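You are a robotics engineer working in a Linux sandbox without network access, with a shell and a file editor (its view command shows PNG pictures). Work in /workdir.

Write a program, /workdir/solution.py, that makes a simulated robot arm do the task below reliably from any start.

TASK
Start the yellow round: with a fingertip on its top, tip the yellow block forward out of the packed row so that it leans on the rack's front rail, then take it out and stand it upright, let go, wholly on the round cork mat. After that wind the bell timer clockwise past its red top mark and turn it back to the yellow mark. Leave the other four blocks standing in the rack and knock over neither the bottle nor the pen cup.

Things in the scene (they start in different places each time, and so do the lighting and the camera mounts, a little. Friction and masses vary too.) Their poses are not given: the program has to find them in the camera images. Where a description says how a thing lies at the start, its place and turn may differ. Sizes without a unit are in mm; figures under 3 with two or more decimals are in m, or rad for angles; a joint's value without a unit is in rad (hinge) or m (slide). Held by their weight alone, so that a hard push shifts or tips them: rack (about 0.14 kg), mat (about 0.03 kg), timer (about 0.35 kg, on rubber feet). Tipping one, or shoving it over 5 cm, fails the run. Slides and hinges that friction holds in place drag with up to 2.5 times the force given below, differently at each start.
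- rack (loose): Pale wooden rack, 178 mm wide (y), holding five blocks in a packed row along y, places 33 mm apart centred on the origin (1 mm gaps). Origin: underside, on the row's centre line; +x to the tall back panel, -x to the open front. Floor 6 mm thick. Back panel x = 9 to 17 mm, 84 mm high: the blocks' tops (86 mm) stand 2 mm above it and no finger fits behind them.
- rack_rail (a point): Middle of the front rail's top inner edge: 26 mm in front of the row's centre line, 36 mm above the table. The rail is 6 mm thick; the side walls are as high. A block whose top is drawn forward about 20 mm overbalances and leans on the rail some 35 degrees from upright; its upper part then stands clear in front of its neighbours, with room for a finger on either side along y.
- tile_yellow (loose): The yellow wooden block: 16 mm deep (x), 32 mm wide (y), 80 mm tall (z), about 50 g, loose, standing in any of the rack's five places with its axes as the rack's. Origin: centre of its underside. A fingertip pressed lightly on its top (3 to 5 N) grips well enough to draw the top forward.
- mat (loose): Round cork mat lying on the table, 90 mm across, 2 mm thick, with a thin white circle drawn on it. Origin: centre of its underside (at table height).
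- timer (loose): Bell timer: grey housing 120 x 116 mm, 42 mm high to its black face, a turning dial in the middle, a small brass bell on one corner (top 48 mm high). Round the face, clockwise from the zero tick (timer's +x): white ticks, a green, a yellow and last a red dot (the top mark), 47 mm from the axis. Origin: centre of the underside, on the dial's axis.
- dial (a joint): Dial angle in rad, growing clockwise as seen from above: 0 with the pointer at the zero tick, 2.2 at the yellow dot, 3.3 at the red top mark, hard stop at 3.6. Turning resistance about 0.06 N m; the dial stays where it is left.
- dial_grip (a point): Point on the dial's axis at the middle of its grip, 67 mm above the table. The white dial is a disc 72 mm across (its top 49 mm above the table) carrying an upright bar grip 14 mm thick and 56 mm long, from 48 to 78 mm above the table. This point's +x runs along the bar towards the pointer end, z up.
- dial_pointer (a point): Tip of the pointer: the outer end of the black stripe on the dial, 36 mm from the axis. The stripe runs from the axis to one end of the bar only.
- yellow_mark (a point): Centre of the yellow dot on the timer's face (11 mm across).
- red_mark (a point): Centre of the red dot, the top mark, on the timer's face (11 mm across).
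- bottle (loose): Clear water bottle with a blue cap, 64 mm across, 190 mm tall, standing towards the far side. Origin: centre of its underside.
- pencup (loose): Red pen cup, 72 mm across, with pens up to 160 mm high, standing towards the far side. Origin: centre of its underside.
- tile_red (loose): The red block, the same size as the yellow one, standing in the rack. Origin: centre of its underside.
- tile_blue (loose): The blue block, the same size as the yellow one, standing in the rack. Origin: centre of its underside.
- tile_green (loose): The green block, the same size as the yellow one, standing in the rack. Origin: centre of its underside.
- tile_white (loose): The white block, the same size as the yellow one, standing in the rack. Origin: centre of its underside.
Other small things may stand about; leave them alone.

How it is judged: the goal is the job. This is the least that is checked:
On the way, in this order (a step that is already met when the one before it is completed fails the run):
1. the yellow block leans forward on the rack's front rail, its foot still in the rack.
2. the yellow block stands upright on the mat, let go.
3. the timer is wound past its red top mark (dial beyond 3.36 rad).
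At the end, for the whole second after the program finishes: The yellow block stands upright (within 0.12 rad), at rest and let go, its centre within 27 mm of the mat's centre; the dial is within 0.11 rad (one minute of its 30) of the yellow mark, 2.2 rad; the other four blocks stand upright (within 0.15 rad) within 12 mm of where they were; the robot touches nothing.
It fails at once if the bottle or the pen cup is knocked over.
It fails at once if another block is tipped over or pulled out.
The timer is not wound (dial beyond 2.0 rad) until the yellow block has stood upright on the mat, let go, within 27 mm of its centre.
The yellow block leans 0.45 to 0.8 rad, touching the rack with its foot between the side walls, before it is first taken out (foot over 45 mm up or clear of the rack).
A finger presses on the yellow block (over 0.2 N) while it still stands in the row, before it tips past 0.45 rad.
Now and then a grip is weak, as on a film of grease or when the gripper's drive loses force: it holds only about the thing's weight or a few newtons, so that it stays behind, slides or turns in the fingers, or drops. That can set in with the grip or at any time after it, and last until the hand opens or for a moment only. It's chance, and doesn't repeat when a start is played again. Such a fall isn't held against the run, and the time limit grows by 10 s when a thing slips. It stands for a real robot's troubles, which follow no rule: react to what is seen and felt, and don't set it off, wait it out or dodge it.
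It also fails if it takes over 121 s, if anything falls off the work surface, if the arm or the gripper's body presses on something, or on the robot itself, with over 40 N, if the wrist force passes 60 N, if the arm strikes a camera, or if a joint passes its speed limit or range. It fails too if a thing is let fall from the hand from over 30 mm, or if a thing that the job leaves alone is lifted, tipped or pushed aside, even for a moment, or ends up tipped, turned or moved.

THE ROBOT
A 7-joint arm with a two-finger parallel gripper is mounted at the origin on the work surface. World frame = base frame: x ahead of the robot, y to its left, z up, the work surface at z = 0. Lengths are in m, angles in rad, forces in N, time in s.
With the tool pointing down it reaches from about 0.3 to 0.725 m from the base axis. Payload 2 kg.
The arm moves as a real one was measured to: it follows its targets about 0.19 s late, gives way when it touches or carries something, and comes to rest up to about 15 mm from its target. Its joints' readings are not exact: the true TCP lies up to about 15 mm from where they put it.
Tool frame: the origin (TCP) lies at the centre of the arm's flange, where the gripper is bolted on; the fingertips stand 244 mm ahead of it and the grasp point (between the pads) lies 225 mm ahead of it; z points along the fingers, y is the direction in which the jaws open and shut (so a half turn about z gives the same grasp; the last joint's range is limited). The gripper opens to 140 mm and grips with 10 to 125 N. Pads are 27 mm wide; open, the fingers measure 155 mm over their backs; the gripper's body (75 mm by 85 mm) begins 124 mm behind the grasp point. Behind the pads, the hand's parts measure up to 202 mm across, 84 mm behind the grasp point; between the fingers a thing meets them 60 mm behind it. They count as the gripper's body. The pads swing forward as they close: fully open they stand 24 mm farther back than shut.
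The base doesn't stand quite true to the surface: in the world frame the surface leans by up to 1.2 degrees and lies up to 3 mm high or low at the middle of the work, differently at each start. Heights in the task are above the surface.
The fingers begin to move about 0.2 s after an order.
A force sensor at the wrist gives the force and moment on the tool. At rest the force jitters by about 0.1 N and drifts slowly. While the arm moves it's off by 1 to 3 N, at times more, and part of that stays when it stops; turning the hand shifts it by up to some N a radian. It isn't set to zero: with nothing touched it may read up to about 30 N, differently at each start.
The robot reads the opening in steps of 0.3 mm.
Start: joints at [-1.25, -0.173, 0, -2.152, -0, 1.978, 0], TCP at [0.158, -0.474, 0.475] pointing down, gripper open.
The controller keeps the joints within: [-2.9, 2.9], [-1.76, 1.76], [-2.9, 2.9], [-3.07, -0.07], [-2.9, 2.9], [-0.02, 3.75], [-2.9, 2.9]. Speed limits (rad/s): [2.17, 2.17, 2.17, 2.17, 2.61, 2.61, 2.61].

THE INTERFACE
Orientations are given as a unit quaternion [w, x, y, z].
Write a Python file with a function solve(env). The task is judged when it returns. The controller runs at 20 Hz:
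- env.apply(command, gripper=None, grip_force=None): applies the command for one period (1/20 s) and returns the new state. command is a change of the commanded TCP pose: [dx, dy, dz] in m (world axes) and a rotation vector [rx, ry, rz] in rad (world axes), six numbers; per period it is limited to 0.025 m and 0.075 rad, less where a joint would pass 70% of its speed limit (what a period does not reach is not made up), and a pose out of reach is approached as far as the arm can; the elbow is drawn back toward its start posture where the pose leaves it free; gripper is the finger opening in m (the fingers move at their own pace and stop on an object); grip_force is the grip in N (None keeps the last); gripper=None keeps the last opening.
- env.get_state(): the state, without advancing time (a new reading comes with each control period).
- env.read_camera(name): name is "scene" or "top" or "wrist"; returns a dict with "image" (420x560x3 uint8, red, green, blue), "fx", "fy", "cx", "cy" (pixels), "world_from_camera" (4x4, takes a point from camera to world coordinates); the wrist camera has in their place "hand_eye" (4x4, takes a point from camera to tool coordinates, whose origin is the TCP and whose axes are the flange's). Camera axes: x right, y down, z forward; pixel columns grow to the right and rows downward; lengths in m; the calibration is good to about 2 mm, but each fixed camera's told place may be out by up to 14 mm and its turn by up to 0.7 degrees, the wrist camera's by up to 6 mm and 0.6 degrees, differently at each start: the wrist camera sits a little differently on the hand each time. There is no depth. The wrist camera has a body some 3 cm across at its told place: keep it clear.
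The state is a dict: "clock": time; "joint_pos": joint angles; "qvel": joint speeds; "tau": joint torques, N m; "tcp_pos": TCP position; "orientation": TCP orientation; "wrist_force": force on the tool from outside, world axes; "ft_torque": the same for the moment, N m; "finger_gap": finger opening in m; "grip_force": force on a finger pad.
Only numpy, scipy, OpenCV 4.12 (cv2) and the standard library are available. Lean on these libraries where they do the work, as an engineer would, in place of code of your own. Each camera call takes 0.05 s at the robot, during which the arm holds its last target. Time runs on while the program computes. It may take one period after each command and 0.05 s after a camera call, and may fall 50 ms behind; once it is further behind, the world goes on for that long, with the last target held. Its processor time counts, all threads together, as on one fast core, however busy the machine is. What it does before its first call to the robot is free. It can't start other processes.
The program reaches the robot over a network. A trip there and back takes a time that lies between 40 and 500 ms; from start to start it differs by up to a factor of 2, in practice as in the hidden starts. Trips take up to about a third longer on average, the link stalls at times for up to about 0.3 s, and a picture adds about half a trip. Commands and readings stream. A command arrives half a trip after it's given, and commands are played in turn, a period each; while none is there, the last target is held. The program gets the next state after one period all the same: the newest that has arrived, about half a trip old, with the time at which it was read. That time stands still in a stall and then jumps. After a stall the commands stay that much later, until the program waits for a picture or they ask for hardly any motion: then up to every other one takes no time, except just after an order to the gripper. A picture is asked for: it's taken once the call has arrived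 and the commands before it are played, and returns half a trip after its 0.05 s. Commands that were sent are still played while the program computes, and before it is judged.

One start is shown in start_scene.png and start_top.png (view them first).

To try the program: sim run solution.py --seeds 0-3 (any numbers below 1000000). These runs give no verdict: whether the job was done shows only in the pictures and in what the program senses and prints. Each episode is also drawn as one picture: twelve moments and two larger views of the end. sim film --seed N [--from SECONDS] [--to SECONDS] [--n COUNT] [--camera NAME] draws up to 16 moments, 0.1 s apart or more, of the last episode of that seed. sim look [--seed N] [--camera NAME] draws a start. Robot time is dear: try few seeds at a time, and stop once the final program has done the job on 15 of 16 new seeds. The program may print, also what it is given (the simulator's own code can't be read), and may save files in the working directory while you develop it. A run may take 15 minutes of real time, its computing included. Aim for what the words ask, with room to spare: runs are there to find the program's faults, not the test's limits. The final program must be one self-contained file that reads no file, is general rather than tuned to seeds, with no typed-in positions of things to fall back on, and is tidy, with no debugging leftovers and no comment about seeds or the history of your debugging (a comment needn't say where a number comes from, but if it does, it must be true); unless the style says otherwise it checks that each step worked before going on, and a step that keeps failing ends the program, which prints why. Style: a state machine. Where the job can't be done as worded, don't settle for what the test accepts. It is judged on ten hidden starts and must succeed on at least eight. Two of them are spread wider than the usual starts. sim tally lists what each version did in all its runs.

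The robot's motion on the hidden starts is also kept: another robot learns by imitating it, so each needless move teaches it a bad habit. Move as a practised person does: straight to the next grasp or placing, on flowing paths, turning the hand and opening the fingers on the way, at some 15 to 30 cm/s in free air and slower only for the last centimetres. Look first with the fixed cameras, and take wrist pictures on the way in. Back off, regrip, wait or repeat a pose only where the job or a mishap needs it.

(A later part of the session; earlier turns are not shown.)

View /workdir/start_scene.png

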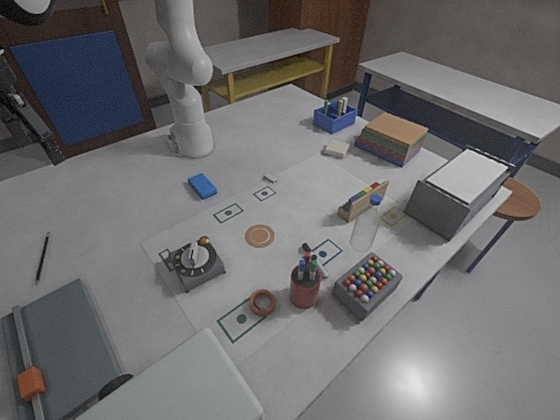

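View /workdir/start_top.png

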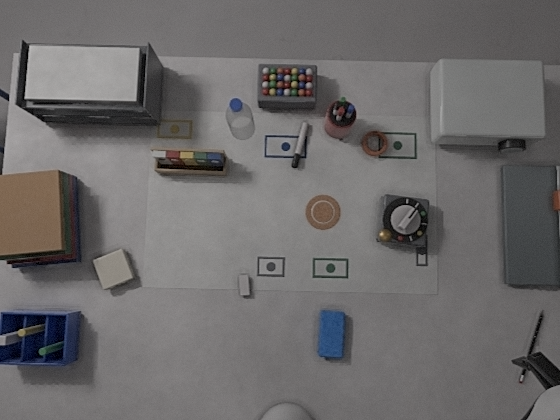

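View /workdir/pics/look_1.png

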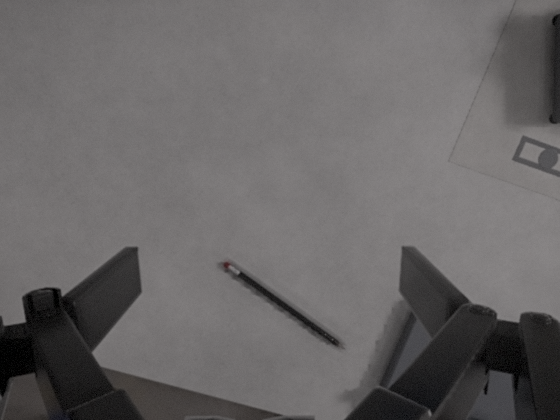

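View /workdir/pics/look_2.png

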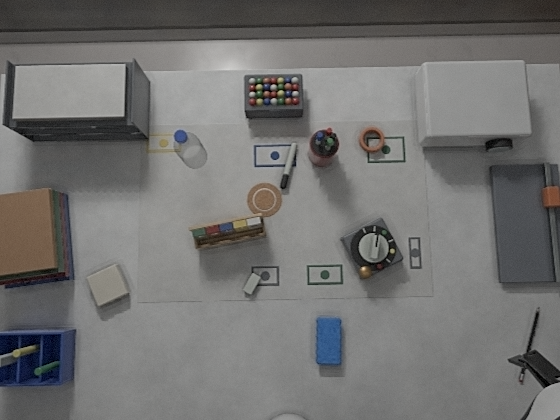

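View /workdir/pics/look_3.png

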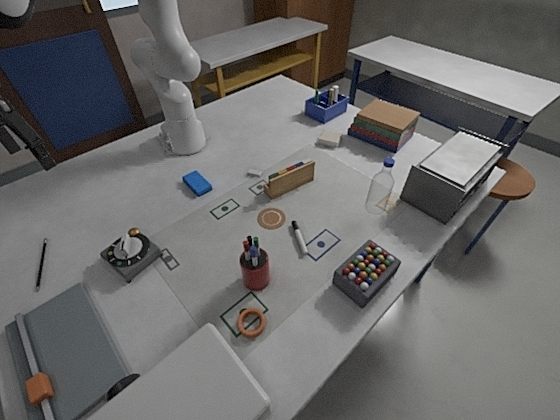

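```bash
cd /workdir; mkdir -p data; cat > probe0.py <<'E'
import numpy as np, pickle, time, os
def solve(env):
    np.set_printoptions(precision=4,suppress=True)
    s=env.get_state()
    d={n:env.read_camera(n) for n in('top','scene','wrist')}
    d['state']=s
    k=len([f for f in os.listdir('data') if f.startswith('start')])
    pickle.dump(d,open('data/start_%d_%d.pkl'%(k,int(d['top']['image'].sum())%100000),'wb'))
    print(s, env.get_state()['clock'])
    for n in('top','scene','wrist'):
        print(n,{k:v for k,v in d[n].items() if k!='image'})
E
time sim run probe0.py --seeds 0-1; ls data
```

```text
seed 0: ran (2.56 s)
  peaks (forces smoothed over 0.04 s; joint_speed as a share of its limit): {'wrist_N': 0.07, 'joint_speed': 0.0}
  printed:
    {'clock': 0.0, 'joint_pos': array([-1.25  , -0.1742,  0.0002, -2.151 , -0.    ,  1.9786,  0.    ]), 'qvel': array([-0.0023, -0.0014, -0.0018, -0.0007,  0.0007,  0.0038,  0.0002]), 'tau': array([ -0.1353, -24.8891,  -0.3157,  23.7288,   0.6521,   2.5013,
            -0.034 ]), 'tcp_pos': array([ 0.1578, -0.4745,  0.4759]), 'orientation': array([ 0.0005,  0.811 , -0.585 ,  0.0007]), 'wrist_force': array([  7.2818,  13.9714, -23.4005]), 'ft_torque': array([ 0.4477, -0.0152,  0.1285]), 'grip_force': 0.0, 'finger_gap': 0.139988} 1.1417
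    top {'fx': 482.4945563669678, 'fy': 482.4945563669678, 'cx': 283.94151796577125, 'cy': 210.71329701178436, 'world_from_camera': array([[-0.013 , -0.9916,  0.1283,  0.411 ],
           [-0.9999,  0.0142,  0.008 , -0.0168],
           [-0.0098, -0.1282, -0.9917,  1.2065],
           [ 0.    ,  0.    ,  0.    ,  1.    ]])}
    scene {'fx': 294.7252999805691, 'fy': 294.7252999805691, 'cx': 276.90760406074816, 'cy': 207.13770387108337, 'world_from_camera': array([[ 0.6851,  0.5237, -0.5062,  0.9904],
           [ 0.7283, -0.4822,  0.4868, -0.4274],
           [ 0.0108, -0.7022, -0.7118,  0.7081],
           [ 0.    ,  0.    ,  0.    ,  1.    ]])}
    wrist {'fx': 391.17392700986863, 'fy': 391.17392700986863, 'cx': 286.58284271185016, 'cy': 210.51881719351022, 'hand_eye': array([[ 0.0002,  0.9733,  0.2297, -0.076 ],
           [-1.    , -0.    ,  0.0008, -0.0053],
           [ 0.0008, -0.2297,  0.9733,  0.0195],
           [ 0.    ,  0.    ,  0.    ,  1.    ]])}
seed 1: ran (2.53 s)
  peaks (forces smoothed over 0.04 s; joint_speed as a share of its limit): {'wrist_N': 0.08, 'joint_speed': 0.0}
  printed:
    {'clock': 0.0, 'joint_pos': array([-1.25  , -0.1742,  0.0002, -2.151 ,  0.    ,  1.9786, -0.    ]), 'qvel': array([-0.0019,  0.0005,  0.0023,  0.0026,  0.0014,  0.0022,  0.001 ]), 'tau': array([  0.3776, -25.0509,   0.2963,  23.7215,   0.6925,   2.4939,
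            -0.0372]), 'tcp_pos': array([ 0.1578, -0.4745,  0.4759]), 'orientation': array([ 0.0005,  0.811 , -0.585 ,  0.0007]), 'wrist_force': array([  2.0739, -13.3365,  -6.0346]), 'ft_torque': array([ 0.0311, -0.0147,  0.0276]), 'grip_force': 0.0, 'finger_gap': 0.139988} 1.1167
    top {'fx': 482.4945563669678, 'fy': 482.4945563669678, 'cx': 283.94151796577125, 'cy': 210.71329701178436, 'world_from_camera': array([[-0.0199, -0.9923,  0.122 ,  0.4034],
           [-0.9998,  0.0206,  0.0048,  0.0115],
           [-0.0073, -0.1218, -0.9925,  1.2211],
           [ 0.    ,  0.    ,  0.    ,  1.    ]])}
    scene {'fx': 294.7252999805691, 'fy': 294.7252999805691, 'cx': 276.90760406074816, 'cy': 207.13770387108337, 'world_from_camera': array([[ 0.7018,  0.4835, -0.5231,  1.0073],
           [ 0.7123, -0.4785,  0.5134, -0.4378],
           [-0.0021, -0.7329, -0.6803,  0.6571],
           [ 0.    ,  0.    ,  0.    ,  1.    ]])}
    wrist {'fx': 391.17392700986863, 'fy': 391.17392700986863, 'cx': 286.58284271185016, 'cy': 210.51881719351022, 'hand_eye': array([[ 0.0002,  0.9733,  0.2297, -0.076 ],
           [-1.    , -0.    ,  0.0008, -0.0053],
           [ 0.0008, -0.2297,  0.9733,  0.0195],
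           [ 0.    ,  0.    ,  0.    ,  1.    ]])}
2 run
start_0_44691.pkl
start_1_61301.pkl

real	0m6.411s
user	0m0.029s
sys	0m0.004s
```

```bash
cd /workdir; rm data/*; cat > probe0.py <<'E'
import numpy as np, pickle, time, os
def solve(env):
    d={n:env.read_camera(n) for n in('top','scene','wrist')}
    d['state']=env.get_state()
    k=int(d['top']['image'].sum())%1000000
    pickle.dump(d,open('data/start_%d.pkl'%k,'wb'))
    print('id',k)
E
sim run probe0.py --seeds 0-23 > log0.txt; python3 - <<'E'
import re,os
t=open('/workdir/log0.txt').read()
for s,k in re.findall(r'seed (\d+):.*?id (\d+)',t,re.S):
    os.rename(f'/workdir/data/start_{k}.pkl',f'/workdir/data/s{int(s):03d}.pkl')
import pickle,cv2,numpy as np,glob
ims=[pickle.load(open(f,'rb'))['top']['image'][60:340,90:490,::-1] for f in sorted(glob.glob('/workdir/data/s0*.pkl'))]
for i,im in enumerate(ims):
    ims[i]=im.copy();cv2.putText(ims[i],str(i),(5,270),0,.7,(0,255,255),2)
for j in range(2):
    cv2.imwrite(f'/workdir/m{j}.png',np.vstack([np.hstack(ims[j*12+r*4:j*12+r*4+4]) for r in range(3)]))
E
ls pics data
```

View /workdir/m0.png

View /workdir/m1.png

```text
data:
s000.pkl
s001.pkl
s002.pkl
s003.pkl
s004.pkl
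s005.pkl
s006.pkl
s007.pkl
s008.pkl
s009.pkl
s010.pkl
s011.pkl
s012.pkl
s013.pkl
s014.pkl
s015.pkl
s016.pkl
s017.pkl
s018.pkl
s019.pkl
s020.pkl
s021.pkl
s022.pkl
s023.pkl

pics:
look_1.png
look_2.png
look_3.png
```

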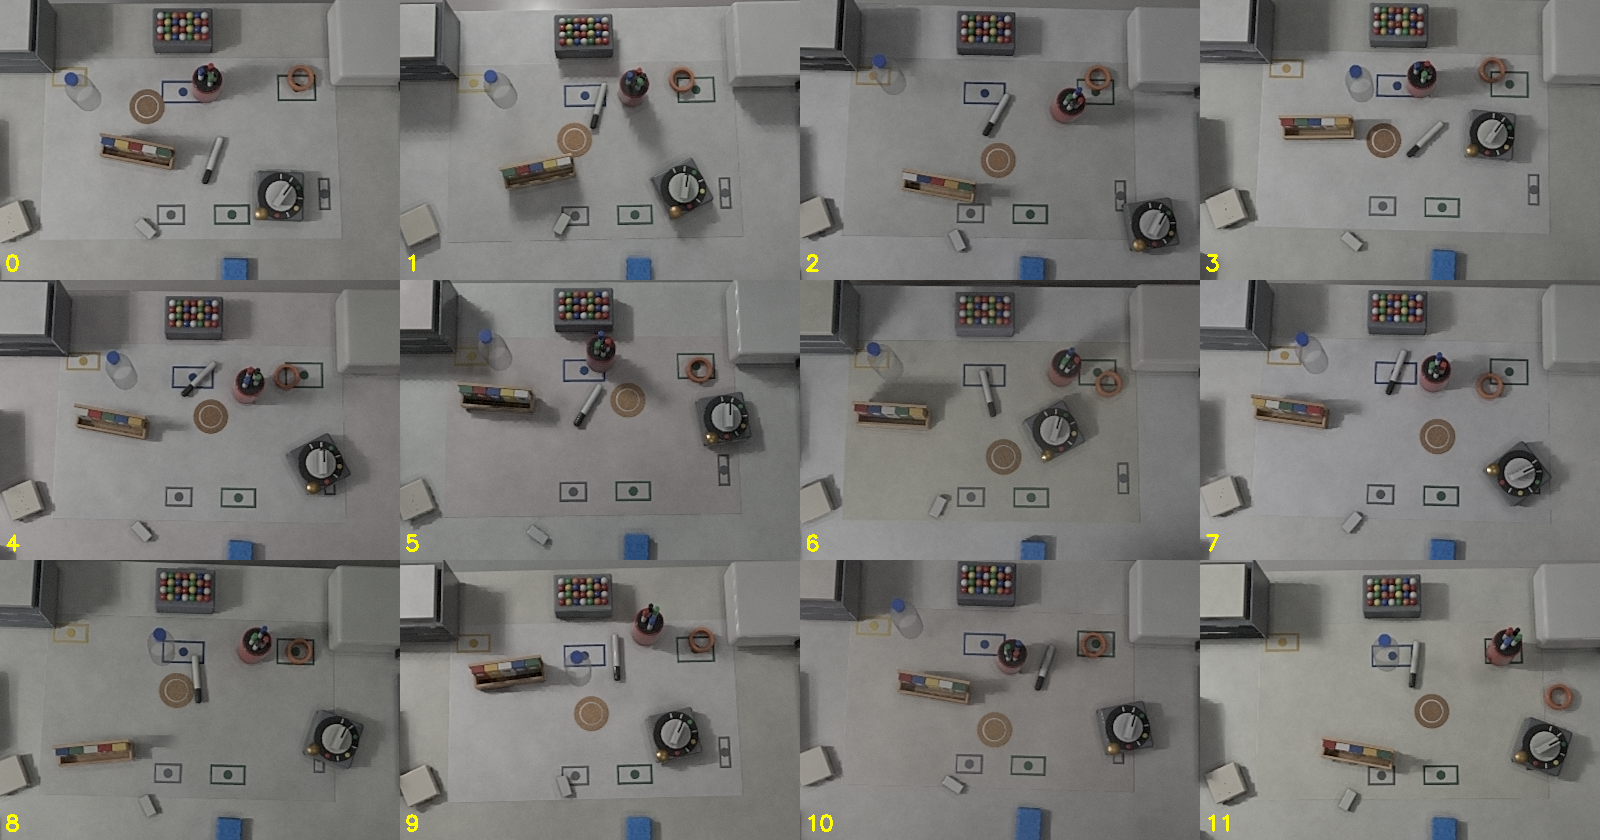

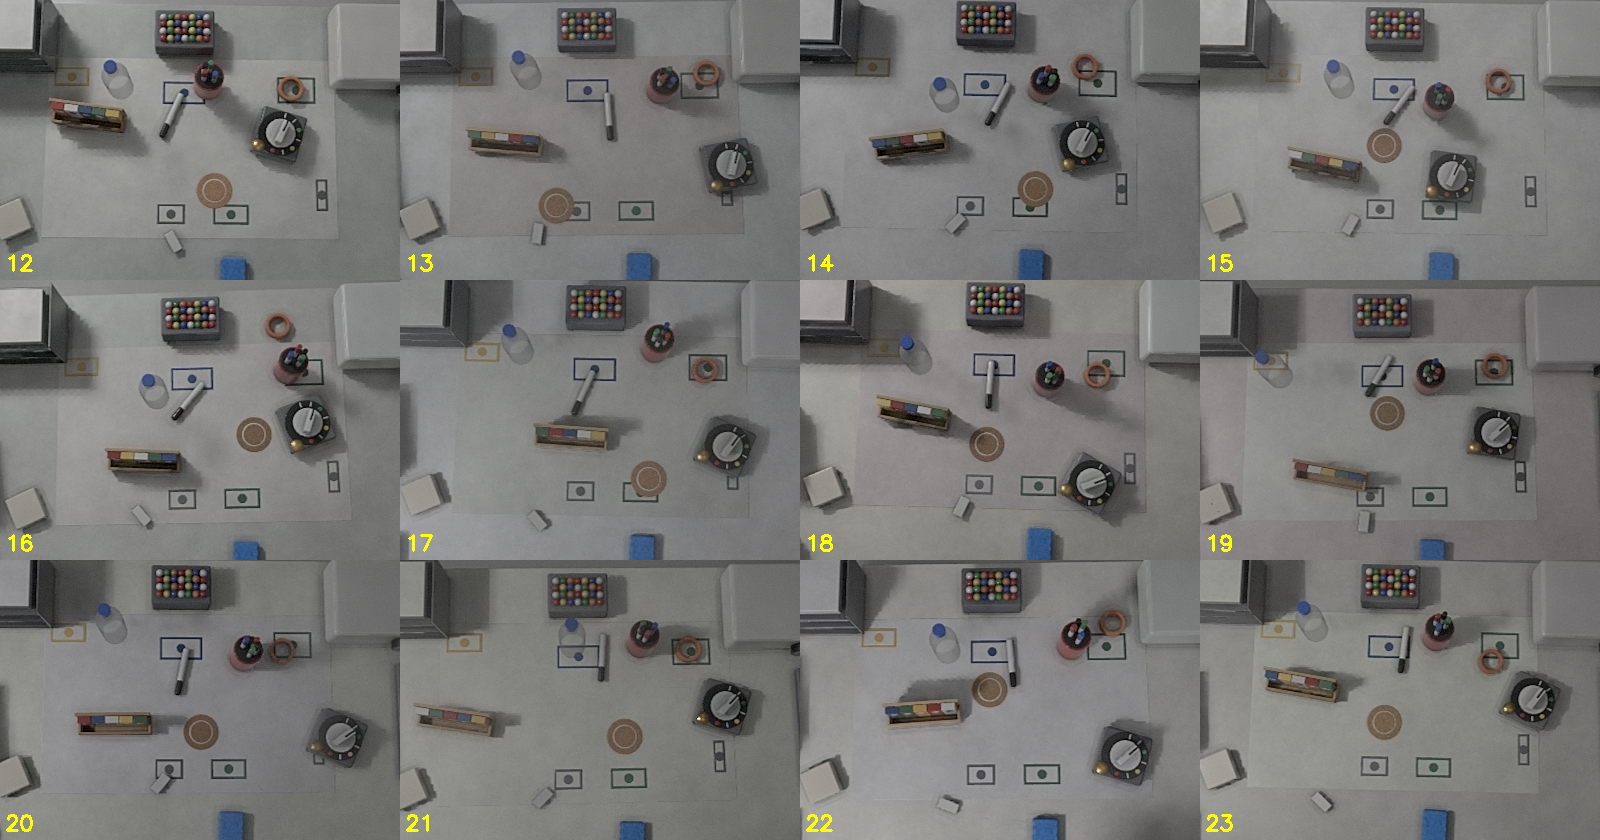

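```bash
cd /workdir; python3 - <<'E'
import pickle,cv2,numpy as np,glob
P={0:((137,150),(280,195)),2:((140,185),(353,222)),5:((97,118),(327,137)),7:((90,130),(320,193)),9:((107,112),(277,172)),19:((130,195),(297,152)),20:((113,162),(337,178)),21:((55,160),(325,145))}
rows=[]
t=[]
for s,(r,m) in P.items():
    im=pickle.load(open(f'data/s{s:03d}.pkl','rb'))['top']['image'][:,:,::-1]
    a=im[r[1]+60-25:r[1]+85,r[0]+90-50:r[0]+140];b=im[m[1]+60-40:m[1]+100,m[0]+90-40:m[0]+130]
    t.append(np.vstack([cv2.resize(a,(400,200),interpolation=cv2.INTER_CUBIC),cv2.resize(b,(400,400),interpolation=cv2.INTER_CUBIC)]))
cv2.imwrite('m0.png',cv2.convertScaleAbs(np.vstack([np.hstack(t[:4]),np.hstack(t[4:])]),alpha=1.5))
E
```

View /workdir/m0.png

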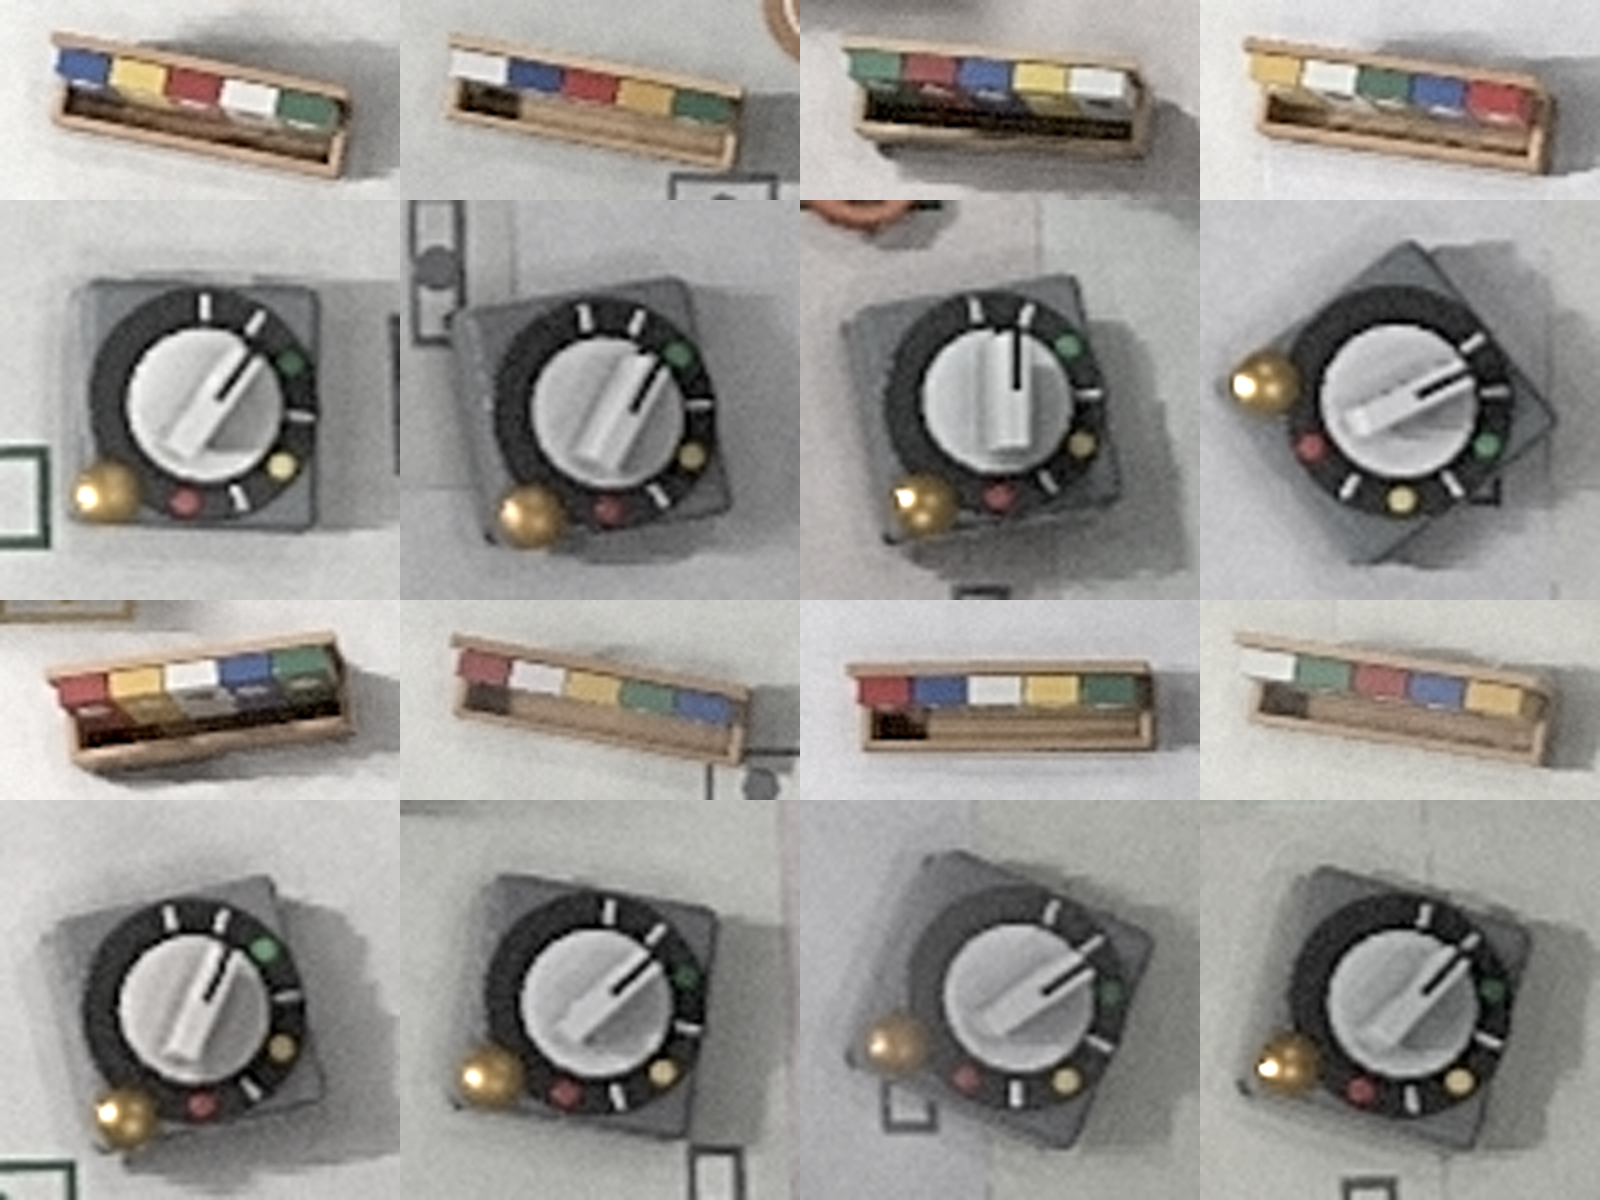

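```bash
cd /workdir; cat > vis0.py <<'E'
import numpy as np, cv2, itertools
from scipy.spatial.transform import Rotation as Rot
class View:
    def __init__(s,shot,pose):
        s.K=np.array([[shot['fx'],0,shot['cx']],[0,shot['fy'],shot['cy']],[0,0,1.]])
        s.pose=pose
        rgb=shot['image'].astype(np.float32)
        bright=rgb[::4,::4].reshape(-1,3)
        s.rgb=rgb/np.median(bright,axis=0).astype(np.float32)
    def project(s,p):
        c=(np.asarray(p)-s.pose[:3,3])@s.pose[:3,:3]
        return c[...,:2]/np.maximum(c[...,2:],1e-3)*s.K[0,0]+s.K[:2,2]
    def sample(s,p):
        uv=s.project(p).astype(np.float32)
        f=uv.reshape(-1,uv.shape[-2],2)
        return cv2.remap(s.rgb,f,None,cv2.INTER_LINEAR,borderMode=cv2.BORDER_REPLICATE).reshape(uv.shape[:-1]+(3,))
STEP=.0025
GX,GY=np.meshgrid(np.arange(.2,.95,STEP),np.arange(-.55,.55,STEP),indexing='ij')
def grid(z): return np.dstack([GX,GY,np.full_like(GX,z)])
def hue(c,name):
    r,g,b=np.moveaxis(c,-1,0); t=(r+g+b)/3+.1
    return {'red':lambda:r-np.maximum(g,b)-2*np.abs(g-b),'green':lambda:g-np.maximum(r,b*.9),'blue':lambda:b-np.maximum(r,g),
      'yellow':lambda:np.minimum(r,g)-b-.5*np.abs(r-g),'wood':lambda:np.minimum(r-g,g-b)}[name]()/t
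def ring(a,b):
    n=int(b/STEP)+1; r=np.hypot(*np.mgrid[-n:n+1,-n:n+1])*STEP
    k=((r>=a)&(r<=b)).astype(np.float32); return k/k.sum()
def rmean(m,a,b): return cv2.filter2D(m,-1,ring(a,b))
def peak(m,z):
    i=np.unravel_index(np.argmax(m),m.shape); return np.array([GX[i],GY[i],z]),m[i]
E
python3 - <<'E'
import pickle,cv2,numpy as np,glob
from vis0 import *
rows=[]
for s in (0,2,9,21):
    d=pickle.load(open(f'data/s{s:03d}.pkl','rb'))
    v=View(d['top'],d['top']['world_from_camera'])
    c=v.sample(grid(.086))[40:260,60:380]
    ims=[np.clip(c[...,::-1]*130,0,255)]+[np.repeat(np.clip(hue(c,n)*k,0,255)[...,None],3,2) for n,k in(('red',400),('green',800),('blue',400),('yellow',400),('wood',1000))]
    rows.append(np.hstack([i[::-1,::-1] for i in ims]))
cv2.imwrite('m0.png',np.vstack(rows).astype(np.uint8))
ims=[cv2.resize(pickle.load(open(f'data/s{s:03d}.pkl','rb'))['scene']['image'][120:360,90:450,::-1],None,fx=1.4,fy=1.4) for s in (0,2,9,21,8,11,12,16,17)]
cv2.imwrite('m1.png',np.vstack([np.hstack(ims[i:i+3]) for i in(0,3,6)]))
E
```

View /workdir/m0.png

View /workdir/m1.png

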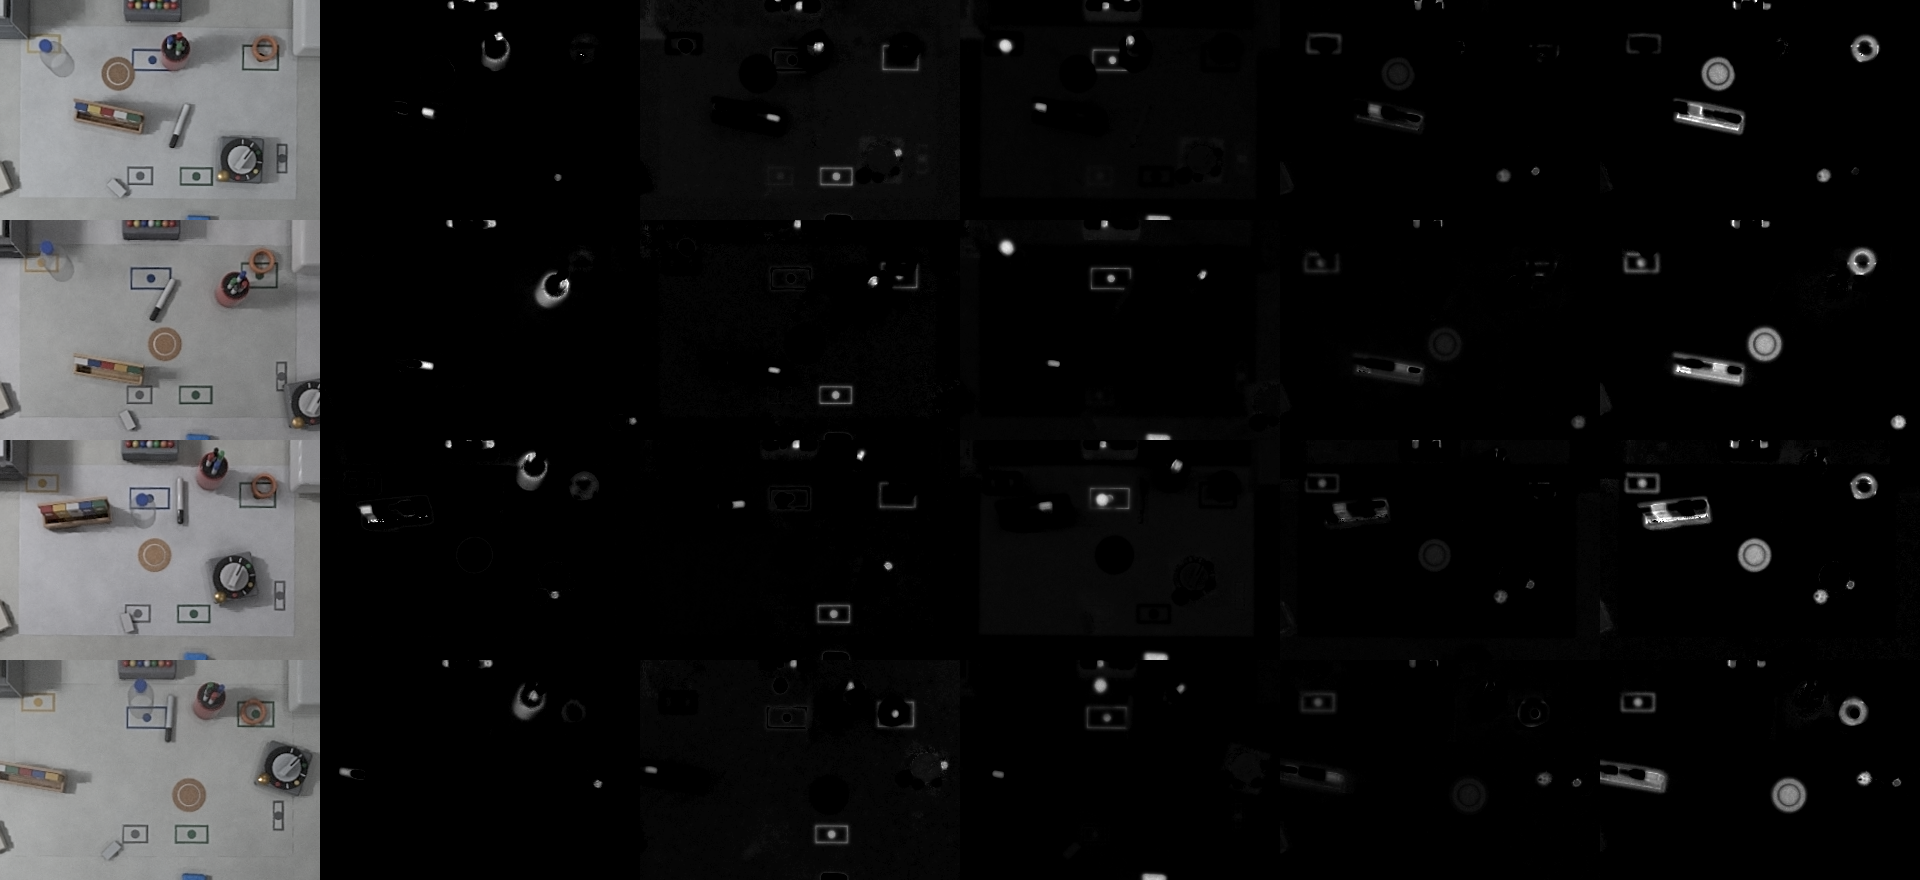

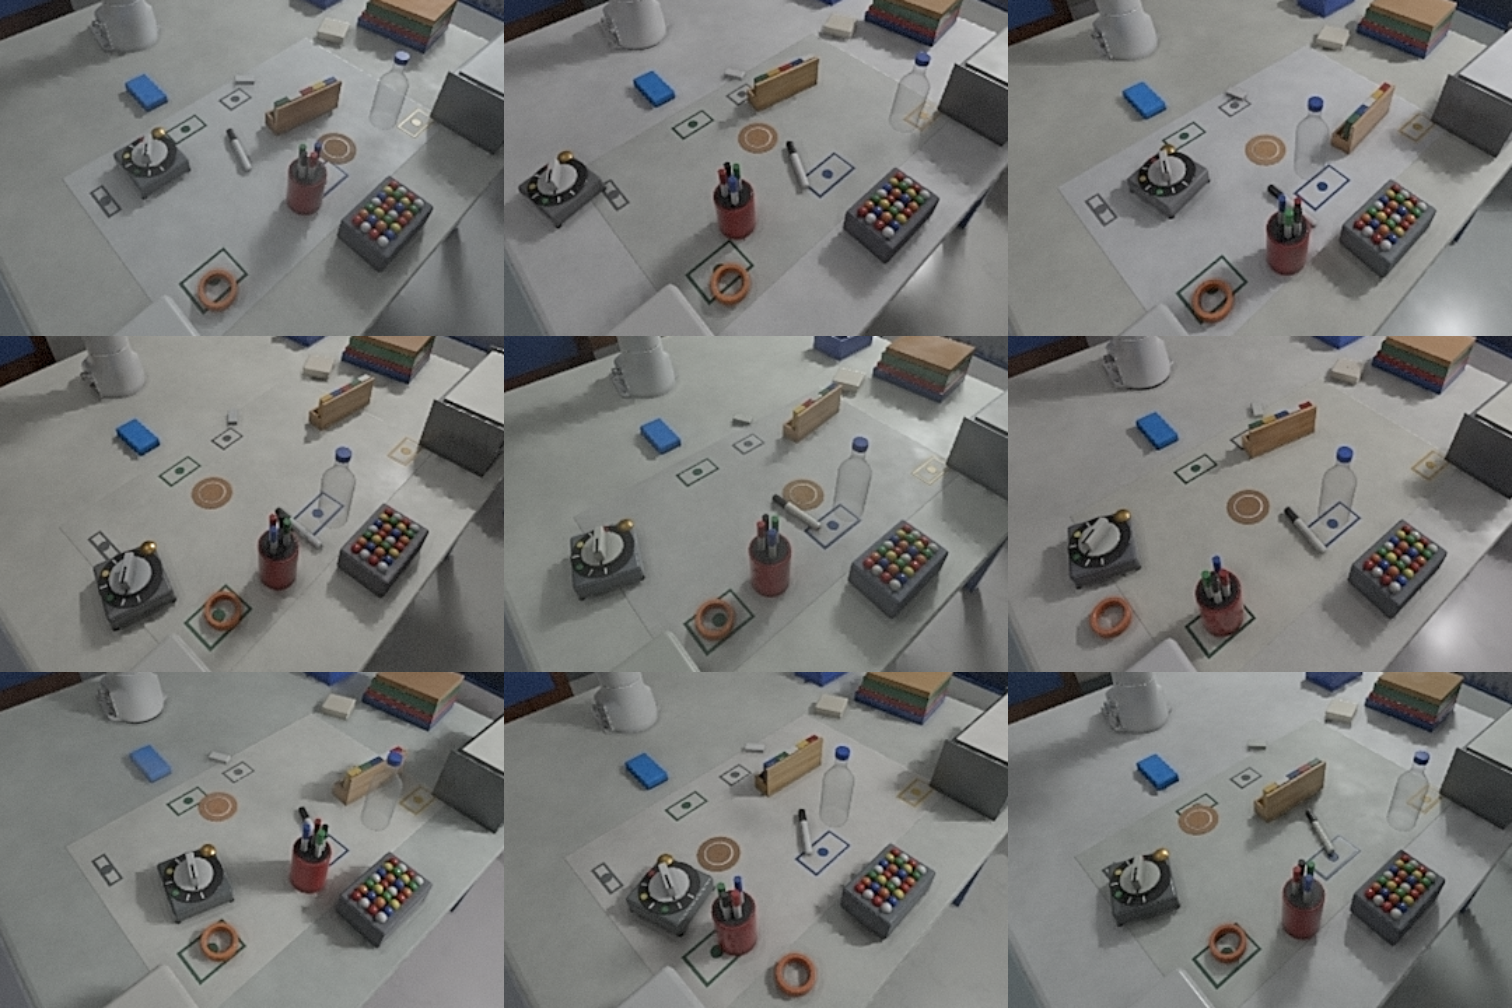

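```bash
cd /workdir; cat > vis1.py <<'E'
import itertools
import cv2
import numpy as np
from scipy.spatial.transform import Rotation as Rot

def frame(p=(0,0,0), R=np.eye(3)):
    T=np.eye(4); T[:3,:3]=R; T[:3,3]=p; return T
def rot(axes,angles): return Rot.from_euler(axes,angles).as_matrix()
def apply(T,p): return np.asarray(p)@T[:3,:3].T+T[:3,3]

class View:
    def __init__(self, shot, pose):
        self.focal = np.array([shot["fx"], shot["fy"]])
        self.centre = np.array([shot["cx"], shot["cy"]])
        self.pose = pose
        rgb = shot["image"].astype(np.float32)
        some = rgb[::6, ::6].reshape(-1, 3)
        level = some.mean(1)
        grey = some[(np.ptp(some, axis=1) < 0.25 * level) & (level >= np.median(level))]
        self.rgb = rgb / np.median(grey, axis=0)
    def project(self, points):
        c = (np.asarray(points) - self.pose[:3, 3]) @ self.pose[:3, :3]
        return c[..., :2] / np.maximum(c[..., 2:], 1e-3) * self.focal + self.centre
    def pixels(self, uv):
        flat = np.asarray(uv, np.float32).reshape(-1, uv.shape[-2], 2)
        return cv2.remap(self.rgb, flat, None, cv2.INTER_LINEAR, borderMode=cv2.BORDER_REPLICATE).reshape(uv.shape[:-1] + (3,))
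    def colours(self, points):
        return self.pixels(self.project(points))

def tint(rgb, name):
    r, g, b = np.moveaxis(rgb, -1, 0)
    level = (r + g + b) / 3 + 0.1
    if name == "red": return (r - np.maximum(g, b) - 2 * np.abs(g - b)) / level
    if name == "green": return 2 * (g - np.maximum(r, 0.9 * b)) / level
    if name == "blue": return (b - np.maximum(r, g)) / level
    if name == "yellow": return (2*g - r - b - np.maximum(g-r,0)*3) / level
    if name == "wood": return 3 * np.minimum(r - g, g - b) / level
    if name == "white": return np.minimum(rgb.min(-1),1.2) - 2*np.ptp(rgb,axis=-1) - .5
CELL=.003
PLAN=np.stack(np.meshgrid(np.arange(.2,.9,CELL),np.arange(-.55,.55,CELL),[0.],indexing='ij'),-1)[:,:,0]
UP=np.array([0,0,1.])
def plan_view(view,z): return view.colours(PLAN+z*UP)
def ring_mean(plan,a,b):
    n=int(b/CELL)+1; r=np.hypot(*np.mgrid[-n:n+1,-n:n+1])*CELL
    k=((r>=a)&(r<=b)).astype(np.float32); return cv2.filter2D(plan,-1,k/k.sum())
def best_place(score):
    i=np.unravel_index(np.argmax(score),score.shape); return PLAN[i].copy(),score[i]
def clipped(rgb,name,top=.4): return np.clip(tint(rgb,name)/top,0,1)
COL=('yellow','red','green','blue','white')
ORDERS=np.array(list(itertools.permutations(range(5))))
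def find_rack(top):
    plan=plan_view(top,.086)
    blue=ring_mean(tint(plan,'blue'),0,.009)
    pk=(blue==cv2.dilate(blue,np.ones((5,5))))&(blue>.15)
    near=lambda n:cv2.dilate(clipped(plan,n),np.ones((91,61),np.uint8))>.6
    pk&=near('red')&near('wood')
    spots=PLAN[pk]
    yaws=np.arange(-1.2,1.2,.04)
    c,s=np.cos(yaws),np.sin(yaws)
    ex=np.stack([c,s,0*c],1); ey=np.stack([-s,c,0*c],1)
    slots=(np.arange(5)-2)*.033
    centres=(spots[:,None,None]-slots[None,None,:,None]*ey[None,:,None]).reshape(-1,3)
    k=np.tile(np.repeat(np.arange(len(yaws)),5),len(spots))
    def at(x,y,z): return top.colours(centres[:,None]+x*ex[k][:,None]+y[None,:,None]*ey[k][:,None]+z*UP)
    tops=[at(0,slots+d,.086) for d in(-.009,0,.009)]
    tops=np.mean(tops,0)
    fit=np.stack([clipped(tops,n) for n in COL],-1)
    total=fit[:,np.arange(5),ORDERS].sum(-1)
    wood=clipped(at(-.029,slots,.036),'wood').mean(1)+clipped(at(.013,slots,.084),'wood').mean(1)
    score=total.max(1)+wood
    i=np.argmax(score)
    return centres[i],yaws[k[i]],ORDERS[total[i].argmax()],score[i],len(spots)
def find_mat(top):
    w=clipped(plan_view(top,.002),'wood')
    return best_place(np.minimum(ring_mean(w,0,.02),ring_mean(w,.032,.043))-ring_mean(w,.049,.06))
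def circle(r,a,z): return np.stack([r*np.cos(a),r*np.sin(a),z+0*a],-1)
def find_timer(top):
    g=np.minimum(plan_view(top,.045).mean(-1),1.1)
    p,s=best_place(np.minimum(ring_mean(g,0,.02),ring_mean(g,.02,.033))-ring_mean(g,.040,.054)*1.5)
    a=np.arange(-np.pi,np.pi,.03)
    sc=sum(tint(top.colours(p+circle(.047,a-t,.042)),n) for n,t in(('green',1.1),('yellow',2.2),('red',3.3)))
    sc=sc+sum(tint(top.colours(p+circle(.047,a-t,.042)),'white') for t in(0,.55,1.65,2.75))*.3
    yaw=a[sc.argmax()]
    st=np.mean([top.colours(p+circle(r,a,.078)).mean(-1) for r in np.arange(.006,.026,.003)],0)
    return p,s,yaw,sc.max(),(yaw-a[st.argmin()]+1)%(2*np.pi)-1
def find_bottle(top,scene):
    a=clipped(plan_view(top,.188),'blue');b=clipped(plan_view(scene,.183),'blue')
    return best_place((ring_mean(a,0,.014)-ring_mean(a,.02,.03))*cv2.dilate(ring_mean(b,0,.012),np.ones((17,17))))
def find_cup(top,scene):
    a=clipped(plan_view(top,.06),'red',.3);b=clipped(plan_view(scene,.04),'red',.3)
    return best_place(ring_mean(a,.025,.04)*cv2.dilate(ring_mean(b,0,.035),np.ones((11,11))))
E
python3 - <<'E'
import pickle,cv2,numpy as np,glob,time
from vis1 import *
np.set_printoptions(precision=3,suppress=True)
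ims=[]
for s in range(24):
    d=pickle.load(open(f'data/s{s:03d}.pkl','rb'))
    t=time.process_time()
    v=View(d['top'],d['top']['world_from_camera']);sc=View(d['scene'],d['scene']['world_from_camera'])
    r=find_rack(v);m=find_mat(v);ti=find_timer(v);b=find_bottle(v,sc);c=find_cup(v,sc)
    print(s,'rack',r[0][:2],'%.2f'%r[1],''.join(COL[i][0] for i in r[2]),'%.1f'%r[3],r[4],'mat',m[0][:2],'%.2f'%m[1],'tim',ti[0][:2],np.array(ti[1:]),'bot',b[0][:2],'%.2f'%b[1],'cup',c[0][:2],'%.2f'%c[1],'%.2f'%(time.process_time()-t))
    im=d['top']['image'][:,:,::-1].copy()
    a=np.linspace(0,6.28,30)
    for P in (m[0]+circle(.045,a,0),ti[0]+circle(.036,a,.049),b[0]+circle(.032,a,0),b[0]+circle(.015,a,.19),c[0]+circle(.036,a,.09),apply(frame(r[0],rot('z',r[1])),[[-.008,-.082,.086],[.008,-.082,.086],[.008,.082,.086],[-.008,.082,.086]])):
        cv2.polylines(im,[np.int32(v.project(P)*16)],True,(0,255,0),1,cv2.LINE_AA,4)
    ims.append(im[80:330,110:490])
cv2.imwrite('m0.png',np.vstack([np.hstack(ims[r*4:r*4+4]) for r in range(6)]))
E
```

View /workdir/m0.png

```text
0 rack [0.568 0.132] -0.20 gwryb 5.6 13 mat [0.683 0.113] 0.88 tim [ 0.452 -0.211] [ 0.376 -0.082  1.039  0.72 ] bot [0.704 0.257] 0.73 cup [ 0.731 -0.04 ] 0.34 0.15
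1 rack [0.506 0.158] 0.16 wybrg 5.6 7 mat [0.584 0.068] 0.85 tim [ 0.455 -0.196] [0.348 0.428 1.349 0.75 ] bot [0.701 0.242] 0.90 cup [ 0.71  -0.088] 0.32 0.12
2 rack [0.486 0.131] -0.16 gyrbw 5.5 9 mat [ 0.548 -0.016] 0.92 tim [ 0.392 -0.397] [0.419 0.158 1.238 0.75 ] bot [0.746 0.257] 0.92 cup [ 0.686 -0.19 ] 0.64 0.10
3 rack [0.596 0.206] 0.04 ywbgr 5.4 10 mat [0.569 0.041] 0.88 tim [ 0.584 -0.226] [ 0.421 -0.082  1.004  0.63 ] bot [0.695 0.101] 0.82 cup [ 0.722 -0.049] 0.46 0.14
4 rack [0.582 0.22 ] -0.20 ybgrw 5.4 12 mat [ 0.596 -0.025] 0.94 tim [ 0.476 -0.292] [0.409 0.488 1.159 0.6  ] bot [0.698 0.194] 0.76 cup [ 0.668 -0.118] 0.55 0.16
5 rack [0.638 0.233] -0.12 wybrg 5.4 14 mat [ 0.629 -0.091] 0.92 tim [ 0.572 -0.325] [0.396 0.158 1.078 0.33 ] bot [0.74 0.23] 0.91 cup [ 0.743 -0.025] 0.51 0.16
6 rack [0.601 0.242] -0.04 ygwbr 5.0 8 mat [ 0.497 -0.034] 0.82 tim [ 0.566 -0.157] [0.277 0.458 0.799 0.9  ] bot [0.719 0.257] 0.75 cup [ 0.719 -0.181] 0.25 0.15
7 rack [0.599 0.275] -0.08 rbgwy 5.8 7 mat [ 0.548 -0.091] 0.93 tim [ 0.458 -0.283] [ 0.37  -0.862  1.09   0.27 ] bot [0.275 0.446] 0.34 cup [ 0.701 -0.079] 0.53 0.15
8 rack [0.457 0.218] 0.12 yrwgb 5.4 8 mat [0.611 0.026] 0.93 tim [ 0.494 -0.37 ] [ 0.424 -0.322  1.139  0.15 ] bot [0.707 0.065] 0.66 cup [ 0.728 -0.166] 0.49 0.15
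9 rack [0.679 0.218] 0.12 gbwyr 5.1 13 mat [0.572 0.011] 0.92 tim [ 0.509 -0.193] [0.402 0.188 1.034 0.69 ] bot [0.674 0.041] 0.76 cup [ 0.788 -0.139] 0.46 0.17
10 rack [0.595 0.143] -0.12 gwybr 5.2 7 mat [ 0.488 -0.01 ] 0.84 tim [ 0.5   -0.337] [0.421 0.218 1.144 0.57 ] bot [0.752 0.209] 0.66 cup [ 0.671 -0.049] 0.24 0.16
11 rack [0.446 0.107] -0.16 gybwr 5.2 15 mat [ 0.548 -0.079] 0.86 tim [ 0.455 -0.352] [ 0.377 -0.382  1.163  0.78 ] bot [0.683 0.035] 0.90 cup [ 0.707 -0.262] 0.44 0.17
12 rack [0.644 0.263] -0.12 ygbwr 5.3 8 mat [ 0.461 -0.049] 0.87 tim [ 0.599 -0.211] [ 0.45  -0.292  1.305  0.15 ] bot [0.719 0.191] 0.92 cup [ 0.734 -0.037] 0.52 0.16
13 rack [0.595 0.233] -0.12 brwyg 4.6 7 mat [0.428 0.11 ] 0.84 tim [ 0.524 -0.322] [0.3   0.158 0.945 0.57 ] bot [0.758 0.179] 0.83 cup [ 0.722 -0.16 ] 0.37 0.16
14 rack [0.55  0.213] 0.16 ywrgb 5.1 14 mat [ 0.443 -0.1  ] 0.94 tim [ 0.56  -0.208] [0.416 0.218 0.953 0.84 ] bot [0.662 0.131] 0.80 cup [ 0.707 -0.112] 0.37 0.17
15 rack [0.514 0.193] -0.16 byrgw 4.4 7 mat [0.563 0.05 ] 0.75 tim [ 0.485 -0.121] [ 0.214 -0.142  1.074  0.39 ] bot [0.713 0.158] 0.82 cup [ 0.671 -0.088] 0.42 0.17
16 rack [0.494 0.131] -0.04 bgwyr 5.5 15 mat [ 0.551 -0.145] 0.84 tim [ 0.575 -0.274] [0.419 0.308 1.261 0.72 ] bot [0.656 0.104] 0.92 cup [ 0.728 -0.241] 0.39 0.17
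17 rack [0.521 0.083] -0.08 ywbrg 4.6 7 mat [ 0.419 -0.106] 0.84 tim [ 0.5   -0.292] [ 0.244 -0.412  1.038  0.3  ] bot [0.734 0.215] 0.74 cup [ 0.755 -0.124] 0.34 0.15
18 rack [0.581 0.221] -0.12 gwbry 5.2 10 mat [0.506 0.041] 0.88 tim [ 0.416 -0.217] [ 0.378 -0.502  1.216  0.84 ] bot [0.71  0.215] 0.95 cup [ 0.668 -0.112] 0.39 0.15
19 rack [0.827 0.022] 0.80 rbgyw 3.1 5 mat [0.623 0.023] 0.86 tim [ 0.569 -0.244] [ 0.421 -0.172  1.009  0.81 ] bot [0.716 0.296] 0.73 cup [ 0.707 -0.085] 0.41 0.13
20 rack [0.515 0.173] 0.00 gywbr 5.6 7 mat [ 0.491 -0.043] 0.86 tim [ 0.479 -0.391] [ 0.242 -0.442  0.812  0.66 ] bot [0.749 0.185] 0.86 cup [ 0.692 -0.154] 0.39 0.14
21 rack [0.57  0.334] -0.20 ybrgw 4.1 8 mat [ 0.515 -0.082] 0.78 tim [ 0.587 -0.331] [ 0.372 -0.352  0.88   0.51 ] bot [0.755 0.047] 0.67 cup [ 0.746 -0.127] 0.31 0.13
22 rack [0.553 0.185] 0.08 wrygb 5.5 8 mat [0.608 0.023] 0.94 tim [ 0.434 -0.298] [ 0.361 -0.292  1.01   0.51 ] bot [0.707 0.128] 0.80 cup [ 0.722 -0.19 ] 0.33 0.15
23 rack [0.606 0.228] -0.16 grwyb 5.3 12 mat [0.512 0.017] 0.91 tim [ 0.569 -0.352] [ 0.43  -0.442  1.055  0.27 ] bot [0.749 0.2  ] 0.73 cup [ 0.74  -0.115] 0.37 0.14
```

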